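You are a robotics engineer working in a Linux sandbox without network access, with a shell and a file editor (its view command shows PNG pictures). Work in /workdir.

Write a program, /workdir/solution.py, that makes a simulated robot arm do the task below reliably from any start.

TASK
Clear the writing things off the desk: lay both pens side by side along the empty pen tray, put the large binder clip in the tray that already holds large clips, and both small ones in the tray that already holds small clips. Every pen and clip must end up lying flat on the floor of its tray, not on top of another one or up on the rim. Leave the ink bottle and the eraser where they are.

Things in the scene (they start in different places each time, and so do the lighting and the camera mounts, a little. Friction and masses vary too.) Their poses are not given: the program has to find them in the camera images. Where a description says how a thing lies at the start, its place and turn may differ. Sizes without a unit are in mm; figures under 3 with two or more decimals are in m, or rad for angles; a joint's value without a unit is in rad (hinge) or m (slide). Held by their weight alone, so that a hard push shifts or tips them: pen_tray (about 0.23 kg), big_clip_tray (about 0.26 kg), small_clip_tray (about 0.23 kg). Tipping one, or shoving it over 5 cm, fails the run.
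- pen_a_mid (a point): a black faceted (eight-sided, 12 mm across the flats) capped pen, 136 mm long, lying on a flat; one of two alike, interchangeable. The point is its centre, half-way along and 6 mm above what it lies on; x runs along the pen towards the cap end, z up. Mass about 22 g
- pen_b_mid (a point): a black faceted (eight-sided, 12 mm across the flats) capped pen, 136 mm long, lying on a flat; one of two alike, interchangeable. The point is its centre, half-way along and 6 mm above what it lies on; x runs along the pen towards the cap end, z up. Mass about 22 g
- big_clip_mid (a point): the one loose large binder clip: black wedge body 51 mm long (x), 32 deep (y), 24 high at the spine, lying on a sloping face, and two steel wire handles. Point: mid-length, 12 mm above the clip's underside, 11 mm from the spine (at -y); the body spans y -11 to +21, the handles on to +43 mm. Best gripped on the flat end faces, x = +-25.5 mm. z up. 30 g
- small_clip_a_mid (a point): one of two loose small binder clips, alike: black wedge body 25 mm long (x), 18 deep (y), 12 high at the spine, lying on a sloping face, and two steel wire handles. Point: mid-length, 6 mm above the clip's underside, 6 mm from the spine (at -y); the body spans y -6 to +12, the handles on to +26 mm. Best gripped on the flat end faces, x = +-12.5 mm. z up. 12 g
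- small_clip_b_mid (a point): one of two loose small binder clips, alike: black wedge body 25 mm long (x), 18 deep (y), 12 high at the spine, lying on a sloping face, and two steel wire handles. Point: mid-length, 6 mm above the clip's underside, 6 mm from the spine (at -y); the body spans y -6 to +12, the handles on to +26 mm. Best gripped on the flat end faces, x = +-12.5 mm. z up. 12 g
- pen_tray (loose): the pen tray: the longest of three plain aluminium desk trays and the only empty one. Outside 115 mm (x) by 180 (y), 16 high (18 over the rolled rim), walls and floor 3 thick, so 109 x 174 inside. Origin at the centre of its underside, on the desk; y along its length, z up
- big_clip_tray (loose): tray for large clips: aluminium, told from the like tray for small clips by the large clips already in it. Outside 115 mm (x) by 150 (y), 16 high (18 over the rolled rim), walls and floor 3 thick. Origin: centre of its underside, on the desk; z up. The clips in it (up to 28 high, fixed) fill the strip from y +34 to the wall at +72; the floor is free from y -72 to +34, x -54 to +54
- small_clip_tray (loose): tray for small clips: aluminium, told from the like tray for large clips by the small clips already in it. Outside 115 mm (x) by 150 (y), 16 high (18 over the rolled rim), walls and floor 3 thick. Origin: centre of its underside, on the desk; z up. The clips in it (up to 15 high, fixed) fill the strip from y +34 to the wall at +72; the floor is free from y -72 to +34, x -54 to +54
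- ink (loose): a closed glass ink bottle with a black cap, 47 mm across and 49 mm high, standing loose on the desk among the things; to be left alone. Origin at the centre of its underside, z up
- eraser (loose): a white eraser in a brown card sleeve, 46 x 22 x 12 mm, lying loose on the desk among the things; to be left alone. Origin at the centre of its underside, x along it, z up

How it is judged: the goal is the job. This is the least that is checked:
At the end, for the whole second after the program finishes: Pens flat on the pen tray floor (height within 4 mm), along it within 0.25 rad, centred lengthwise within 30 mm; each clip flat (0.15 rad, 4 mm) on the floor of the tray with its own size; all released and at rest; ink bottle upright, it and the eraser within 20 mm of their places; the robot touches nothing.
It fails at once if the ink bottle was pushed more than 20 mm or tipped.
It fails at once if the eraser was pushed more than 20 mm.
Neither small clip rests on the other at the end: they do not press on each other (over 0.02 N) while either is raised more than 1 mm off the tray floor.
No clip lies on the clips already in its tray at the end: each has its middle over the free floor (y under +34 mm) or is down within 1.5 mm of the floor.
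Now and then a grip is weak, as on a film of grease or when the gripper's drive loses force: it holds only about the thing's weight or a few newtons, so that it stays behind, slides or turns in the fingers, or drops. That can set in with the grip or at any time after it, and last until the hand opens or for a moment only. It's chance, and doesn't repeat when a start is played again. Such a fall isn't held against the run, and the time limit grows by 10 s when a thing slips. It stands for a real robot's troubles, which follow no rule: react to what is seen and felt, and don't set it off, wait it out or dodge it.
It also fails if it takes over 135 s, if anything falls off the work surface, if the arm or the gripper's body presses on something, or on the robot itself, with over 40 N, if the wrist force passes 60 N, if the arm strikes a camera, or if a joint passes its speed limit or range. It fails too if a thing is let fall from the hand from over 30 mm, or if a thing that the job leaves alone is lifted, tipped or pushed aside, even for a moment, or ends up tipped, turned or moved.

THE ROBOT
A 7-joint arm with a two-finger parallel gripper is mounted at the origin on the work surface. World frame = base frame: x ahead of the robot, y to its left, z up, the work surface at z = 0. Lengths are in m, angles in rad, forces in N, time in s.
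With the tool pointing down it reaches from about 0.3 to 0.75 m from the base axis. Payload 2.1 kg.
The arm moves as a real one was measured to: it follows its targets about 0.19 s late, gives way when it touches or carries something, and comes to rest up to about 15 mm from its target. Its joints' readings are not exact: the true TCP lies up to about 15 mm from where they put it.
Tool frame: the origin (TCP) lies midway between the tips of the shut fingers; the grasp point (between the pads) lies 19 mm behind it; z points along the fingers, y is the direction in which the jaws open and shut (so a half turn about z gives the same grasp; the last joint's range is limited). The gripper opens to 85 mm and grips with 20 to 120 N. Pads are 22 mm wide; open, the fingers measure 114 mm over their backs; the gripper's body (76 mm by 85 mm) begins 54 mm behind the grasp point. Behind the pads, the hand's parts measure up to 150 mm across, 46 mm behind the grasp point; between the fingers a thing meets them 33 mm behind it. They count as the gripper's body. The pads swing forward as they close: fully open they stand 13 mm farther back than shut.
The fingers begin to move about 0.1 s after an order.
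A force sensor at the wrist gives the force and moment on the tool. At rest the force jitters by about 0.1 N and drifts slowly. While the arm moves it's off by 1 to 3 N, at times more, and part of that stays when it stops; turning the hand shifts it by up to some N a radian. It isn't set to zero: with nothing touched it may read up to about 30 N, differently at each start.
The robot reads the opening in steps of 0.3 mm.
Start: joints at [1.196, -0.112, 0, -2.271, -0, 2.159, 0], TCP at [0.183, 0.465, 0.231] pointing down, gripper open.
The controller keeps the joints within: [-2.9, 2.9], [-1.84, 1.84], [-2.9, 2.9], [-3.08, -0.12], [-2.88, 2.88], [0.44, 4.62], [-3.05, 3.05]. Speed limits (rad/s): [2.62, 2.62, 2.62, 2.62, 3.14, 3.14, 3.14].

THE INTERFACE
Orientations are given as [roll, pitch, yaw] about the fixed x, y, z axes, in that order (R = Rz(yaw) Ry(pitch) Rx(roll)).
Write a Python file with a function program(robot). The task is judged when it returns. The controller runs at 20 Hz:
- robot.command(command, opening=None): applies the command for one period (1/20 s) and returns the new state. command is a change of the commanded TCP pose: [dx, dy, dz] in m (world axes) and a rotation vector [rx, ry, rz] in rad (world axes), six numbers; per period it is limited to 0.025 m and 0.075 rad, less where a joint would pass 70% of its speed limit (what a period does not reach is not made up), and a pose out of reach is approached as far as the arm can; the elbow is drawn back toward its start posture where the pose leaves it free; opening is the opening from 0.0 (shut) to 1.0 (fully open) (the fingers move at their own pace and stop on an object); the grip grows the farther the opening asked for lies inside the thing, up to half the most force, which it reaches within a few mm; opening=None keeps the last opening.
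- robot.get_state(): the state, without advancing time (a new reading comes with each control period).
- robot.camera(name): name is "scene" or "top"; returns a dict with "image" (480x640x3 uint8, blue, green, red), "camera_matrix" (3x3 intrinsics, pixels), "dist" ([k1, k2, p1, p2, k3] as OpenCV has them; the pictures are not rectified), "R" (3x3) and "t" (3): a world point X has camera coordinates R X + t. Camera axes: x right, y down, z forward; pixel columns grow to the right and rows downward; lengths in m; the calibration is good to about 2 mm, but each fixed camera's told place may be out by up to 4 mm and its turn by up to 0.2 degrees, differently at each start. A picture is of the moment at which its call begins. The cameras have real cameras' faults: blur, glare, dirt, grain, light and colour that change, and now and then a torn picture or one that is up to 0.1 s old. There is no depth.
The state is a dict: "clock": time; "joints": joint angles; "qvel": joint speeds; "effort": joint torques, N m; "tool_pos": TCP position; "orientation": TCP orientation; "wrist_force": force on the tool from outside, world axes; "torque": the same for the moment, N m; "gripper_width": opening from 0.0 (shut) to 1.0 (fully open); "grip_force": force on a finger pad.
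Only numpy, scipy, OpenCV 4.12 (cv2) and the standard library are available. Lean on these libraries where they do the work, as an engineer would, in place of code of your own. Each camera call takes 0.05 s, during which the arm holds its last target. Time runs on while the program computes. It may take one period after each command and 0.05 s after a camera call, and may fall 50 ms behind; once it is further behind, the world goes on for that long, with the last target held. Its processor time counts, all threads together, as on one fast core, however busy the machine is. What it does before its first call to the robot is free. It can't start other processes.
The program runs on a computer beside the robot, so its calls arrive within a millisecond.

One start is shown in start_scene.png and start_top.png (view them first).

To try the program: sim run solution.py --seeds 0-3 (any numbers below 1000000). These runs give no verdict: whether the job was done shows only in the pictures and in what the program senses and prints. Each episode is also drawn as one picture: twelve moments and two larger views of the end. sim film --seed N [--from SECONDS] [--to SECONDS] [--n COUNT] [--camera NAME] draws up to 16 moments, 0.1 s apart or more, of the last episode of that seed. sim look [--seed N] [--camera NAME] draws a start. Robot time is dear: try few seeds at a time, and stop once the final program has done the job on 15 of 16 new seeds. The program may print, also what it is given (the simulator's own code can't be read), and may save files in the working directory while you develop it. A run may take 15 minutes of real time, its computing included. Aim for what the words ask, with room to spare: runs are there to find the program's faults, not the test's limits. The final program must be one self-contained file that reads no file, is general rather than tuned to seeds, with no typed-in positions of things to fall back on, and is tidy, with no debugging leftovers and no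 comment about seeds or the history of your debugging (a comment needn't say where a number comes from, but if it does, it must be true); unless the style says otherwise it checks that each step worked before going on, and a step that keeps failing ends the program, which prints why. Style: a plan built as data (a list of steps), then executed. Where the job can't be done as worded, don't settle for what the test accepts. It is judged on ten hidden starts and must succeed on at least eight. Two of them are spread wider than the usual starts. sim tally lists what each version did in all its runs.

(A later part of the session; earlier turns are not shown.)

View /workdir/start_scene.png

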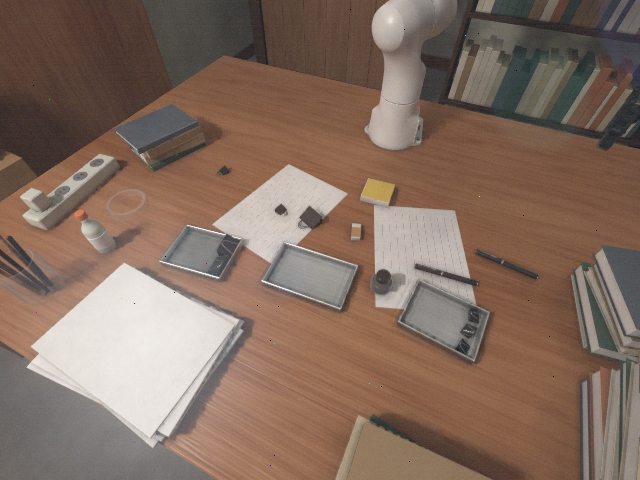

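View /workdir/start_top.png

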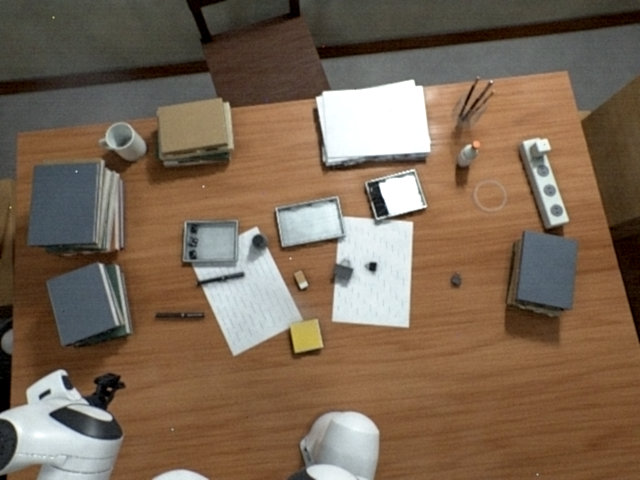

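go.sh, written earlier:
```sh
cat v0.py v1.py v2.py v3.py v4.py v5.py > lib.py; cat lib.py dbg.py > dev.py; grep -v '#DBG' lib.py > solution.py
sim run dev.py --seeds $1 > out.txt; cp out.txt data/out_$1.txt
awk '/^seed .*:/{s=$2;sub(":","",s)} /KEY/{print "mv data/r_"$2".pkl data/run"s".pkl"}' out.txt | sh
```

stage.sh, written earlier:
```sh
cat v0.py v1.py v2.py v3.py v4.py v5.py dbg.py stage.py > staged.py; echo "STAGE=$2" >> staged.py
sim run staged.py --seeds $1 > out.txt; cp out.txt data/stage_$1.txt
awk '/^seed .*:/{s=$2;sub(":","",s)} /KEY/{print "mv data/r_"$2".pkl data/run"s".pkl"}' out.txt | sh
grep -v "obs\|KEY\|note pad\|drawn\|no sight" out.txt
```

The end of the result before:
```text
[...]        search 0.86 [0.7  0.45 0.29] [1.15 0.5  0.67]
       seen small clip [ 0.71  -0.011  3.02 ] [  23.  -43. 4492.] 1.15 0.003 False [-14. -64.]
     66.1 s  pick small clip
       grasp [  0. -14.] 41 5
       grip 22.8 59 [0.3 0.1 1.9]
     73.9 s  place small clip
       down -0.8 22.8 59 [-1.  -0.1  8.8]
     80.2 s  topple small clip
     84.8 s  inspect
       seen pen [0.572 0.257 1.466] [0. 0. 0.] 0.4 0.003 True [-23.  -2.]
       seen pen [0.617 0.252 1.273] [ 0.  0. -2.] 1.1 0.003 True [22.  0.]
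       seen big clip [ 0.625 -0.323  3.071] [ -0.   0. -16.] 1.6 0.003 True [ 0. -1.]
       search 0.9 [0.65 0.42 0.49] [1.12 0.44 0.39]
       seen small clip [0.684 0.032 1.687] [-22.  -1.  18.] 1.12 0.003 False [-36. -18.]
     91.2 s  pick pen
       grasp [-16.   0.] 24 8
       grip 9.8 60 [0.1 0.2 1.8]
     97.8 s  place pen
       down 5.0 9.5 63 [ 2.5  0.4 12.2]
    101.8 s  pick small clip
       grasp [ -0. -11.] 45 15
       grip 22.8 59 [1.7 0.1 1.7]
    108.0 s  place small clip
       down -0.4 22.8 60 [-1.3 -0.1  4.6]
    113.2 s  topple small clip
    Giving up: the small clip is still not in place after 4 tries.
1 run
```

```bash
cd /workdir; cat v0.py v4.py v5.py; cat go.sh stage.sh
```

```bash
cd /workdir; cat v5.py
```

```bash
cd /workdir; cat v1.py v2.py; sim tally | tail -40
```

```bash
cd /workdir; cat v3.py; cat dbg.py
```

```text
"""Clear two pens and three binder clips off a desk into their trays.

Both cameras' pictures are projected onto the desk, and 3D shapes of the things are fitted to them. The arm's own
error is learnt by sighting the fingers and touching the desk. The plan is a list of steps; when one fails, the arm
lets go, looks again, and a new plan is made from what it sees.
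"""


# ---------------------------------------------------------------- the hand

FULL_GAP = 85 * MM
# One side of the hand as boxes, in mm: half width, inner and outer face from the pad's face, bottom and top from the tip.
FINGER_BOXES = [(11, 0, 8, 0, 38), (7, 8, 14.5, 2, 38), (19.5, 0, 15, 38, 60), (13.5, 15, 32, 44, 60)]
# The white wrist and the knob on its side, in the tool frame: they can hide the fingers.
WRIST = [prism(circle(48), -165, -260), to_world([0, 0, np.pi / 4], prism(rectangle(0, 92, -30, 30), -175, -210))]


def pad_setback(gap):
    """How far the finger tips stand behind the TCP: they swing on 57.5 mm links."""
    return 57.3 * MM - np.sqrt((57.5 * MM) ** 2 - (gap / 2 - 5.7 * MM) ** 2)


def hand_shape(gap, attitude, fingers_only=False):
    """The hand about its TCP, in world axes. Below, points are in mm: (from the middle, up from the TCP)."""
    def bar(half, radius, *joints):
        rim = np.vstack([np.add(joint, circle(radius)[::2]) for joint in joints])
        return prism(rim, -half, half)[:, [2, 0, 1]]

    tip = np.array([gap / 2, pad_setback(gap)]) / MM
    swing = 0.7 - np.arcsin((tip[0] - 5.7) / 57.5)
    knuckle, heel, elbow = tip + [7.5, 44.5], tip + [25.5, 51], [30.6, 107.7] + turn(-swing) @ [31.5, 3.8]
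    finger = [(1, bar(10.5, 0, *(tip + rectangle(0, 8, 0, 37.5)))),
              (2, bar(6, 0, *(tip + rectangle(8, 13, 2, 42)))),
              (0, bar(9, 7.5, knuckle, heel))]
    rest = [(0, bar(16, 5, knuckle, (13.2, 101.7))), (0, bar(13, 7, heel, elbow)),
            (0, bar(10, 7, elbow, (30.6, 107.7))), (0, bar(19, 0, (0, 76.5), (21.5, 86.5), (38, 110), (0, 110))),
            (0, prism(circle(37.5), 118, 165))]
    return Shape("hand", [(shade, attitude.apply(points * [1, side, -1]), None)
                          for shade, points in finger + ([] if fingers_only else rest) for side in (-1, 1)])


def sight_fingers(view, backdrop, tcp, attitude, gap, ignore=False):
    """Where the scene camera has the TCP, given its height, or None if the fingers cannot be made out."""
    def hand(shape, shift):
        return Thing(shape, np.r_[tcp[:2] + np.multiply(shift, CELL), 0], tcp[2])

    def cost(shift):
        return -patch.explain(hand(whole, shift))

    fingers, whole = hand_shape(gap, attitude, fingers_only=True), hand_shape(gap, attitude)
    image = view.map()
    for part in WRIST:
        ignore = ignore | hand(Shape("wrist", [(0, attitude.apply(part), None)]), (0, 0)).mask(view, 4)
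    near = hand(fingers, (0, 0)).mask(view, 22) & ~hand(whole, (0, 0)).mask(view, 7) & ~ignore
    if not near.any() or np.mean(ignore[hand(fingers, (0, 0)).mask(view, 4)]) > 0.7:
        return None
    gain = np.median((image[near] + 1) / (backdrop[near] + 1), axis=0)
    sight = Sight(view, image, CAMERA_BLUR["scene"], np.zeros(MAP_SHAPE), ignore, background=backdrop * gain)
    patch = Patch(sight, [hand(fingers, shift) for shift in product((-4, 4), repeat=2)], shadow_relief=0.3)
    shift = min(product(np.arange(-10.0, 11, 2.5), repeat=2), key=cost)
    patch = Patch(sight, [hand(fingers, shift)], shadow_relief=0.3)
    best = descend(cost, np.array(shift), 0.1, 40)
    DBG.setdefault("hand", []).append((view, hand(whole, best.x), -best.fun))  #DBG
    DBG["patch"] = patch  #DBG
    return np.r_[hand(whole, best.x).pose[:2], tcp[2]] if -best.fun > 0.4 else None


class Calibration:
    """Kalman filter for where the TCP really is: seven joint offsets, and the scene camera's shift and scale."""
    LINKS = [(0, 0.333, 0), (0, 0, -1), (0, 0.316, 1), (0.0825, 0, 1),
             (-0.0825, 0.384, -1), (0, 0, 1), (0.088, 0, 1)]   # modified DH: a, d, twist in quarter turns

    def __init__(self):
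        self.mean = np.zeros(11)
        self.cov = np.diag([0.0045] * 7 + [5 * MM, 5 * MM, 2 * MM, 0.005]) ** 2

    def jacobian(self, state):
        origin, axes, columns = np.zeros(3), np.eye(3), []
        for (a, d, twist), angle in zip(self.LINKS, state["joints"]):
            origin = origin + a * axes[:, 0]
            axes = axes @ Rotation.from_euler("XZ", [twist * np.pi / 2, angle]).as_matrix()
            origin = origin + d * axes[:, 2]
            columns.append(np.cross(axes[:, 2], state["tool_pos"] - origin))
        return np.column_stack([*columns, np.eye(3), state["tool_pos"] * [1, 1, 0]])

    def offset(self, state):
        return self.jacobian(state) @ self.mean

    def observe(self, state, directions, point, noise):
        """Learn that, along these directions, the TCP is at point. Refuses what is too far off to be true."""
        h = directions @ self.jacobian(state)
        surprise = directions @ (point - state["tool_pos"]) - h @ self.mean
        inverse = np.linalg.inv(h @ self.cov @ h.T + np.diag(np.square(noise)))
        print("   obs", state["tool_pos"].round(2), (surprise * 1e3).round(1), (self.offset(state) * 1e3).round(1), round(surprise @ inverse @ surprise, 1), len(h) > 1 and round(DBG["hand"][-1][2], 2))  #DBG
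        if surprise @ inverse @ surprise > 20:
            return False
        gain = self.cov @ h.T @ inverse
        self.mean += gain @ surprise
        self.cov -= gain @ h @ self.cov
        self.cov[7:9, 7:9] += np.eye(2) * (0.7 * MM) ** 2   # the model is not exact, so new sightings count for more
        return True


# ---------------------------------------------------------------- the arm

PERIOD = 0.05
LAG = 4                        # periods by which the arm follows its target
SPEED, TURN_SPEED = 0.42, 1.25   # peaks, m/s and rad/s
TOUCH_FORCE, CRASH_FORCE = 3.0, 22.0
LEAN_DOWN, LEAN_UP = (6 * MM, -0.013), (-3.6 * MM, 0.015)   # outward shift and tilt that cancel joint friction


def pointing_down(yaw):
    return Rotation.from_euler("xyz", [np.pi, 0, yaw])


class Arm:
    """Moves the true TCP through poses (x, y, z, yaw), trimming out the sag and friction of the joints."""

    def __init__(self, robot):
        self.robot, self.state = robot, robot.get_state()
        self.calibration = Calibration()
        self.goal = np.r_[self.state["tool_pos"], self.state["orientation"][2]]
        self.home = self.goal.copy()
        self.sent = self.state["tool_pos"], self.attitude
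        self.wanted = deque([self.sent] * (LAG + 1), LAG + 1)
        self.trim = np.zeros(6)
        self.gap_order = FULL_GAP
        self.held_width = None

    @property
    def attitude(self):
        return Rotation.from_euler("xyz", self.state["orientation"])

    @property
    def tcp(self):
        return self.state["tool_pos"] + self.calibration.offset(self.state)

    @property
    def gap(self):
        return self.state["gripper_width"] * FULL_GAP

    @property
    def force(self):
        return self.state["wrist_force"]

    def step(self, goal):
        """One control period."""
        self.goal = np.array(goal, float)
        position, attitude = self.goal[:3] - self.calibration.offset(self.state), pointing_down(self.goal[3])
        due, due_attitude = self.wanted[1]
        if length((position - due)[:2]) < 10 * MM and (attitude * due_attitude.inv()).magnitude() < 0.05:
            error = np.r_[due - self.state["tool_pos"], (due_attitude * self.attitude.inv()).as_rotvec()]
            error[2] = 0   # height is seen to by lower()
            self.trim = np.clip(self.trim + 0.15 * error, [-0.03] * 3 + [-0.15] * 3, [0.03] * 3 + [0.15] * 3)
        self.wanted.append((position, attitude))
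        shift = position + self.trim[:3] - self.sent[0]
        twist = (Rotation.from_rotvec(self.trim[3:]) * attitude * self.sent[1].inv()).as_rotvec()
        shift, twist = shift / max(1, length(shift) / 0.024), twist / max(1, length(twist) / 0.072)
        self.sent = self.sent[0] + shift, Rotation.from_rotvec(twist) * self.sent[1]
        self.state = self.robot.command(np.r_[shift, twist], self.gap_order / FULL_GAP)
        DBG.setdefault("log", []).append(np.r_[self.state["clock"], self.goal, self.tcp, self.force, self.gap, self.state["grip_force"], (attitude * self.attitude.inv()).as_rotvec()])  #DBG
        if self.held_width and self.gap < 0.45 * self.held_width:
            self.held_width = None
            raise StepFailed("it slipped out of the fingers")

    def hold(self, seconds):
        for _ in range(round(seconds / PERIOD)):
            self.step(self.goal)

    def settle(self, tolerance, patience=1.0):
        for _ in range(round(patience / PERIOD)):
            before = self.state["tool_pos"]
            self.step(self.goal)
            if length(self.tcp[:2] - self.goal[:2]) < tolerance and length(self.state["tool_pos"] - before) < 0.4 * MM:
                return

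    def follow(self, path, speed=SPEED):
        """Ease along a row of poses. Backs up and fails if the wrist force jumps."""
        distance = length(np.diff(path[:, :3], axis=0)).sum()
        seconds = max(1.5 * distance / speed, 1.5 * np.ptp(path[:, 3]) / TURN_SPEED, 2.0 * np.sqrt(distance), 0.15)
        u = np.linspace(0, 1, int(seconds / PERIOD) + 2)[1:]
        free = self.force
        for goal in interpolate.make_interp_spline(np.linspace(0, 1, len(path)), path, k=1)(u * u * (3 - 2 * u)):
            self.step(goal)
            if length(self.force - free) > CRASH_FORCE:
                self.step(np.r_[self.tcp + [0, 0, 5 * MM], self.goal[3]])
                raise StepFailed("the hand ran into something")

    def move(self, goal, speed=SPEED):
        self.follow(np.array([self.goal, goal]), speed)

    def lean(self, outward, tilt):
        """Preset the trim for the friction that a vertical move is about to meet."""
        radial = np.r_[self.goal[:2] / length(self.goal[:2]), 0]
        across = np.cross([0, 0, 1], radial)
        self.trim += np.r_[radial * (outward - self.trim[:3] @ radial), across * (tilt - self.trim[3:] @ across)]

    def rise(self, z):
        if z > self.goal[2] + MM:
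            self.lean(*LEAN_UP)
            self.move([*self.goal[:2], z, self.goal[3]], 0.2)

    def lower(self, slow_from, z):
        """Go down to z, creeping from slow_from on and whenever the hand strays off its line.

        Stops, and returns True, if something is felt on the way.
        """
        self.lean(*LEAN_DOWN)
        forces, stride = deque([self.force[2]] * 3, 16), 0.0
        while self.force[2] - np.median(forces) < (TOUCH_FORCE if stride < 1.5 * MM else 2 * TOUCH_FORCE):
            tcp = self.tcp
            if tcp[2] - z < 0.8 * MM:
                return False
            if self.goal[2] < min(tcp[2] - 18 * MM, slow_from - 8 * MM):
                break   # held up, by a force that built too slowly to notice
            creep = np.clip(max(0.3 * (self.goal[2] - z), 0.1 * (tcp[2] - z)), 0.25 * MM, 0.9 * MM)
            fast = np.interp(length(tcp[:2] - self.goal[:2]), [2.5 * MM, 5 * MM], [3.5 * MM, 0.3 * MM])
            stride = min(stride + 0.7 * MM, fast, max(creep, 0.3 * (self.goal[2] - slow_from)))
            forces.append(self.force[2])
            self.step(self.goal - [0, 0, stride, 0])
        return True

    def set_gap(self, gap):
        """Order an opening and wait until the fingers stop."""
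        self.gap_order = gap
        self.hold(0.2)
        for _ in range(30):
            before = self.gap
            self.hold(0.1)
            if abs(self.gap - before) < 0.4 * MM:
                return


def arc(start, end, bulge=0.0):
    """Poses from start to end round the base, swinging out by bulge on the way."""
    u = np.linspace(0, 1, 30)
    path = np.linspace(start, end, len(u))
    ends = path[[0, -1], :2]
    radius = np.linspace(*length(ends), len(u)) + bulge * np.sin(np.pi * u)
    bearing = np.linspace(*np.arctan2(ends[:, 1], ends[:, 0]), len(u))
    path[:, 0], path[:, 1] = radius * np.cos(bearing), radius * np.sin(bearing)
    return path


# ---------------------------------------------------------------- what is known of the desk

@dataclass(frozen=True)
class Handling:
    """How a kind of thing is gripped and laid down; lengths in mm."""
    width: float     # between the pads
    jaw_turn: float  # hand's yaw less the thing's
    shifts: tuple    # where along the pads it may be gripped, best first
    slots: tuple     # where its middle should go in the tray


HANDLING = {
    "pen": Handling(12, 0, (0, 8, -8, 16, -16, 24, -24, 32, -32), ((-18, 0), (18, 0))),
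    "big clip": Handling(51, np.pi / 2, (0, 4, -4), ((0, -19),)),
    "small clip": Handling(25, np.pi / 2, (1, 4, -2), ((-23, -19), (23, -19))),
}


def footprint(thing):
    """Points round the thing's outline, at its full height."""
    if thing.shape is INK:
        return thing.world(np.vstack([prism(circle(23.5), 36), prism(circle(15), 49)]))
    outline = cv2.convexHull(np.float32(thing.shape.points[:, :2]))[:, 0]
    return thing.world(around(np.c_[outline, np.full(len(outline), thing.shape.height)], 16))


def hand_clearance(pose, gap, floor, points):
    """The room round the fingers when they stand on the floor at pose (x, y, yaw)."""
    local = np.abs(to_local(pose, points)) - [0, gap / 2]
    return min(box_distance(local[points[:, 2] > floor + bottom], [-half, inner], [half, outer]).min(initial=0.1)
               for half, inner, outer, bottom, _ in np.array(FINGER_BOXES) * MM)


class Desk:
    """The trays and things, as last seen or put."""

    def __init__(self, robot):
        self.robot = robot
        self.warps = [np.eye(2, 3)] * 2
        views = self.photograph()
        self.trays = find_trays(views)
        self.warps = [view.warp for view in views]
        sights = [first_sight(view, sigma, self.trays.values()) for view, sigma in zip(views, CAMERA_BLUR.values())]
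        things = find_things(sights, self.trays.values())
        self.items = [t for t in things if t.shape.kind in HANDLING]
        self.others = [t for t in things if t not in self.items]
        self.lost = set()   # items that may be anywhere
        self.scene_view, self.backdrop = views[0], sights[0].image.copy()
        self.empty = []     # each camera's map with the items painted out
        for sight in sights:
            hole = np.any([t.mask(sight.view, 5) for t in self.items], 0) & (tray_mask(sight.view, self.trays.values()) == 0)
            hole &= ~np.any([t.mask(sight.view, 0) for t in self.others], 0)
            self.empty.append(paint_over(sight.image, hole, sight.bare & ~sight.taken & ~hole))
        DBG.setdefault("looks", []).append((sights, [Thing(t.shape, t.pose.copy(), t.floor) for t in things]))  #DBG
        print([(t.shape.kind, t.pose.round(3).tolist(), round(float(t.score), 2)) for t in things])  #DBG

    def photograph(self):
        frames = [[self.robot.camera(name) for name in CAMERA_BLUR] for _ in range(5)]
< truncated lines 304-394 >
...       room = hand_clearance(pose, PROBE_GAP, 0, points)
            return min(room, 35 * MM) - 0.03 * length(pose[:2] - near)

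        points = self.obstacles(near, np.inf)
        places = [radius * turn(bearing)[:, 0] for radius in (0.45, 0.50, 0.55) for bearing in np.arange(-0.8, 0.81, 0.05)]
        return max((np.r_[xy, np.arctan2(*(self.scene_view.centre[:2] - xy)[::-1])] for xy in places), key=merit)

    def keep_clear(self, poses, gap):
        """Refuse hand poses that would plainly hit the ink bottle or the eraser."""
        for thing in self.others:
            if thing.shape in (INK, ERASER) and min(hand_clearance(p, gap, 0, footprint(thing)) for p in poses) < -3 * MM:
                raise StepFailed(f"the {thing.shape.kind} is in the way")

    def choose_grasp(self, item):
        """The hand pose and opening that leave most room, both to the item and to all else; and that room."""
        how, options = HANDLING[item.shape.kind], []
        points = self.obstacles(item.pose[:2], 0.14, but=item)
        frame = item.pose + [0, 0, how.jaw_turn]
        if item.standing:
            frame[:2] = item.world(item.standing.middle)[:2]
        for shift, play, aside in product(how.shifts, (10, 8, 6, 4), (0, 2, -2, 4, -4)):
            pose, gap = np.r_[to_world(frame, [shift * MM, aside * MM]), frame[2]], (how.width + 2 * play) * MM
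            room = hand_clearance(pose, gap, item.floor, points) / MM
            risk = (2 * np.exp(-max(room, -3) / 3) + np.exp((abs(aside) - play) / 3)
                    + 0.25 * ((shift - how.shifts[0]) / max(how.shifts)) ** 2)
            options.append((risk, pose, gap, room * MM))
        return min(options, key=lambda option: option[0])[1:]

    def choose_place(self, item, grip, gap, hand_yaw):
        """The hand pose that lays the item, held at grip (its pose in the hand's frame), with most room round it."""
        how, tray, options = HANDLING[item.shape.kind], self.trays[item.shape.kind], []
        points = self.obstacles(tray.pose[:2], 0.16, but=item)
        low, high = item.shape.points[:, :2].min(0), item.shape.points[:, :2].max(0)
        nudges = list(product((0, -7, 7), (0,) if item.shape is PEN else (0, -14, 14)))
        angles = np.arange(8) * np.pi / 4 if item.shape is BIG_CLIP else (np.pi / 2, -np.pi / 2)
        for slot, nudge, angle in product(how.slots, nudges, angles):
            yaw = tray.pose[2] + angle
            pose = np.r_[to_world(tray.pose, np.add(slot, nudge) * MM) - turn(yaw) @ (low + high) / 2, yaw]
            hand = np.r_[pose[:2] - turn(yaw - grip[2]) @ grip[:2], yaw - grip[2]]
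            bearing = np.arctan2(hand[1], hand[0])
            hand[2] = bearing + wrap(hand[2] - bearing)
            if abs(hand[2] - bearing) < WRIST_RANGE:
                room = min(hand_clearance(hand, gap, TRAY_WALL, points), distance_to(Thing(item.shape, pose), points))
                merit = min(room / MM, 12) - 0.8 * np.hypot(*nudge) - abs(hand[2] - hand_yaw) - 20 * length(hand[:2])
                options.append((merit, hand, pose))
        return max(options, key=lambda option: option[0])[1:]

    def carry_path(self, item, start, end):
        """A low path that keeps the item away from what it must not fall on."""
        def nearness(path, thing):
            return length(path[:, :2] - thing.pose[:2]) - thing.shape.radius - item.shape.radius

        def risk(bulge):
            path = arc(start, end, bulge)
            radius = length(path[:, :2])
            if radius.min() < min(0.36, radius[0]) or radius.max() > max(0.70, radius[0], radius[-1]) + MM:
                return np.inf
            alone = sum(np.mean(np.exp(-nearness(path, t).clip(0) / 0.02)) for t in self.others if t.shape in (INK, ERASER))
            trays = sum(np.mean([tray.covers(p) for p in path]) for tray in self.trays.values())
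            return 3 * alone + 0.5 * trays + 2 * abs(bulge) + 20 * max(np.abs(path[:, 1]).max() - 0.42, 0)

        path = arc(start, end, min(np.linspace(-0.15, 0.15, 11), key=risk))
        ink = next(t for t in self.others if t.shape is INK)
        path[:, 2] = CARRY_HEIGHT if length(path[:, :2] - ink.pose[:2]).min() > 0.115 else TRAVEL_HEIGHT
        return path


# ---------------------------------------------------------------- the steps

TRAVEL_HEIGHT = 70 * MM   # of the TCP: clears the ink bottle
CARRY_HEIGHT = 46 * MM    # clears all else
PROBE_GAP = 40 * MM
TIP_CLEARANCE = 2.5 * MM   # of the closed finger tips above the floor
RELEASE_PLAY = 3.5 * MM   # on each side
WRIST_RANGE = 2.6         # of the hand's yaw, about the arm's bearing


class Job:
    """The steps of the plan. Each checks its own outcome and raises StepFailed if it is wrong."""

    def __init__(self, robot):
        self.robot, self.arm = robot, Arm(robot)
        self.desk = None
        self.calibrated = False
        self.grip = None

    def travel(self, pose):
        """Go, empty-handed, over the pose (x, y, yaw), with whichever half turn of the hand is nearer."""
        arm, bearing = self.arm, np.arctan2(pose[1], pose[0])
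        turns = [t for t in wrap(pose[2] + np.array([0, np.pi]) - bearing) if abs(t) < WRIST_RANGE - 0.5]
        yaw = bearing + min(turns, key=lambda t: abs(bearing + t - arm.goal[3]))
        arm.rise(TRAVEL_HEIGHT)
        path = arc(arm.goal, [*pose[:2], TRAVEL_HEIGHT, yaw])
        path[:, 2] = np.interp(np.linspace(0, 1, len(path)) ** 2, [0, 1], path[[0, -1], 2])
        arm.follow(path)

    def sight_hand(self, held=None):
        """Correct the calibration by where the scene camera sees the fingers; False if it does not."""
        arm = self.arm
        arm.settle(4 * MM)
        for _ in range(2):
            view = View([self.robot.camera("scene") for _ in range(3)])
            arm.step(arm.goal)
            ignore = held is not None and held.mask(view, 3)
            seen = sight_fingers(view, self.desk.backdrop, arm.tcp, arm.attitude, arm.gap, ignore)
            if seen is not None:
                ray = seen - view.centre
                bearing = np.arctan2(ray[1], ray[0])
                directions = turn(-bearing) @ np.c_[np.eye(2), -ray[:2] / ray[2]]
                edge_on = np.sin(arm.goal[3] - bearing) ** 6   # with one finger behind the other, depth is less sure
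                if arm.calibration.observe(arm.state, directions, seen, [(2 + 3 * edge_on) * MM, 1.3 * MM]):
                    return True
            print("   no sight", DBG["hand"][-1][2])  #DBG
        return False

    def learn_height(self, z, noise):
        """Tell the calibration that the TCP is at height z; False if that cannot be so."""
        return self.arm.calibration.observe(self.arm.state, np.eye(3)[2:], [0, 0, z], [noise])

    def survey(self):
        self.desk = Desk(self.robot)

    def calibrate(self):
        self.arm.gap_order = PROBE_GAP
        self.travel(self.desk.free_spot(np.mean([self.arm.goal[:2]] + [t.pose[:2] for t in self.to_do()[:1]], 0)))
        if not self.sight_hand():
            raise StepFailed("the fingers cannot be made out in the picture")
        if not (self.arm.lower(15 * MM, -25 * MM) and self.learn_height(-pad_setback(PROBE_GAP), 0.5 * MM)):
            raise StepFailed("the desk was not felt where it should be")
        self.arm.rise(TRAVEL_HEIGHT)
        self.calibrated = True

    def pick(self, item):
        arm, how = self.arm, HANDLING[item.shape.kind]
        pose, gap, room = self.desk.choose_grasp(item)
        print("   grasp", (to_local(item.pose, pose) * 1e3).round(), round(gap * 1e3), round(room * 1e3))  #DBG
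        self.desk.keep_clear([pose], gap)
        width = how.width * MM
        arm.gap_order = gap
        self.travel(pose)
        self.sight_hand()
        arm.settle(2 * MM)
        self.desk.lost.add(item)
        perched = item.floor > TRAY_WALL
        height = item.floor + (-TIP_CLEARANCE if perched else TIP_CLEARANCE) - pad_setback(width)
        if arm.lower(height + 6 * MM, height):
            if perched or room < 2 * MM:   # a fallen thing may be out of reach unless a finger stops on the rim
                height = arm.tcp[2]
            elif arm.tcp[2] > height + 4 * MM or not self.learn_height(item.floor - pad_setback(gap), MM):
                raise StepFailed("the fingers met something above the floor")
            arm.rise(height + MM)
        arm.set_gap(0)
        print("   grip", round(arm.gap * 1e3, 1), round(arm.state["grip_force"]), ((arm.tcp - arm.goal[:3]) * 1e3).round(1))  #DBG
        if not -5.5 * MM < arm.gap - width < 2 * MM:   # the pads give a few mm
            raise StepFailed(f"the fingers closed to {arm.gap / MM:.0f} mm, not {how.width} mm")
        hand = np.r_[arm.tcp[:2], arm.goal[3]]
        self.grip = np.array([to_local(hand, item.pose)[0], 0, item.pose[2] - hand[2]])
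        self.grip_height = arm.tcp[2] - item.floor
        arm.held_width = width
        arm.rise(CARRY_HEIGHT)
        self.desk.lift_out(item)

    def topple(self, item):
        """Push a standing clip over onto its underside, with the edge of the shut fingers."""
        arm, body, yaw = self.arm, item.standing.body, item.pose[2] + np.pi / 2
        x, back, front = item.standing.middle[0], body[:, 1].min(), body[:, 1].max()
        start, end, reach = to_world(item.pose, [[x, back - 16 * MM], [x, front - 2 * MM], [x, front + 10 * MM]])
        height = item.floor + 0.8 * body[:, 2].max()
        if len(self.desk.obstacles(reach, 12 * MM, but=item)):
            raise StepFailed("there is no room for it to fall")
        self.desk.keep_clear(np.linspace([*start, yaw], [*reach, yaw], 5), 0)
        arm.gap_order = 0
        self.travel(np.r_[start, yaw])
        self.sight_hand()
        self.desk.lost.add(item)
        if arm.lower(height + 6 * MM, height):
            arm.rise(arm.tcp[2] + 3 * MM)
        arm.move([*end, *arm.goal[2:]], 0.04)
        arm.hold(0.3)

    def place(self, item):
        arm = self.arm
        gap = arm.held_width + 2 * RELEASE_PLAY
        hand, pose = self.desk.choose_place(item, self.grip, gap, arm.goal[3])
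        path = self.desk.carry_path(item, arm.goal, [*hand[:2], 0, hand[2]])
        arm.rise(path[0, 2])
        arm.follow(path)
        self.sight_hand(held=Thing(item.standing or item.shape, pose, arm.goal[2] - self.grip_height))
        arm.settle(3 * MM)
        expected = TRAY_WALL + self.grip_height
        if not arm.lower(expected + 7 * MM, expected - 15 * MM):
            raise StepFailed("the tray's floor was not felt")
        height = arm.tcp[2]
        print("   down", round((height - expected) * 1e3, 1), round(arm.gap * 1e3, 1), round(arm.state["grip_force"]), ((arm.tcp - arm.goal[:3]) * 1e3).round(1))  #DBG
        if abs(height - expected) < 3 * MM:
            self.learn_height(expected, 2 * MM)
        arm.move([*hand[:2], arm.tcp[2], hand[2]])
        arm.held_width = None
        arm.set_gap(gap)
        item.pose, item.floor = pose, TRAY_WALL
        arm.rise(TRAVEL_HEIGHT)
        if height > expected + 7 * MM:
            raise StepFailed("it came down above the tray's floor")
        self.desk.lost.discard(item)

    def inspect(self):
        """Take the arm out of the cameras' way and see where everything is."""
        arm = self.arm
        arm.rise(TRAVEL_HEIGHT)
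        path = arc(arm.goal, arm.home)
        path[:, 2] = np.interp(np.linspace(1, 0, len(path)) ** 2, [0, 1], path[[-1, 0], 2])
        arm.follow(path)
        arm.hold(0.2)
        self.desk.look_again()

    def let_go(self):
        """After a failure: set down whatever is held, open a little and back off upwards."""
        arm = self.arm
        if arm.held_width:
            arm.held_width = None
            arm.lower(arm.goal[2], 0)
        if arm.gap_order == 0:
            arm.set_gap(min(arm.gap + 2 * RELEASE_PLAY, FULL_GAP))
        arm.rise(TRAVEL_HEIGHT)

    def to_do(self):
        """The items not yet in place, nearest first; but before all, any astray in a tray, and cramped ones last."""
        left = [t for t in self.desk.items if not self.desk.in_place(t)]
        cramped = {t: self.desk.choose_grasp(t)[2] < 7 * MM for t in left}
        order, here = [], self.arm.goal[:2]
        while left:
            order.append(min(left, key=lambda t: (t.floor == 0, cramped[t], length(t.pose[:2] - here))))
            left.remove(order[-1])
            here = self.desk.trays[order[-1].shape.kind].pose[:2]
        return order


# ---------------------------------------------------------------- the plan

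MAX_TRIES = 4


class Step(NamedTuple):
    action: str        # a method of Job
    item: Thing = None

    def __str__(self):
        return f"{self.action} {self.item.shape.kind}" if self.item else self.action


def make_plan(job):
    """The steps that remain, given what is known."""
    if job.desk is None:
        return [Step("survey")]
    moves = []
    for item in job.to_do():
        on_end = item.standing and item.standing is not STANDING[item.shape][0]
        if not on_end:
            moves += [Step("pick", item), Step("place", item)]
        if item.standing:
            moves.append(Step("topple", item))
            break   # what comes next depends on how it falls
    if not moves:
        return []
    return ([] if job.calibrated else [Step("calibrate")]) + moves + [Step("inspect")]


RECOVERY = [Step("let_go"), Step("inspect")]


def program(robot):
    job, failures, tries = Job(robot), Counter(), Counter()
    plan = make_plan(job)
    while plan:
        step, *plan = plan
        print(f"{robot.get_state()['clock']:5.1f} s  {step}")
        tries[step.item] += step.action in ("pick", "topple")
        if tries[step.item] > MAX_TRIES:
            print(f"Giving up: the {step.item.shape.kind} is still not in place after {MAX_TRIES} tries.")
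            return
        try:
            getattr(job, step.action)(*([step.item] if step.item else []))
        except StepFailed as why:
            print(f"         {step} failed: {why}")
            failures[step] += 1
            if failures[step] >= MAX_TRIES:
                print(f"Giving up: {step} failed {MAX_TRIES} times.")
                return
            plan = RECOVERY if job.desk else []
        plan = plan or make_plan(job)
    print("Done: both pens and all three clips were seen in their trays.")
cat v0.py v1.py v2.py v3.py v4.py v5.py > lib.py; cat lib.py dbg.py > dev.py; grep -v '#DBG' lib.py > solution.py
sim run dev.py --seeds $1 > out.txt; cp out.txt data/out_$1.txt
awk '/^seed .*:/{s=$2;sub(":","",s)} /KEY/{print "mv data/r_"$2".pkl data/run"s".pkl"}' out.txt | sh
cat v0.py v1.py v2.py v3.py v4.py v5.py dbg.py stage.py > staged.py; echo "STAGE=$2" >> staged.py
sim run staged.py --seeds $1 > out.txt; cp out.txt data/stage_$1.txt
awk '/^seed .*:/{s=$2;sub(":","",s)} /KEY/{print "mv data/r_"$2".pkl data/run"s".pkl"}' out.txt | sh
grep -v "obs\|KEY\|note pad\|drawn\|no sight" out.txt
```

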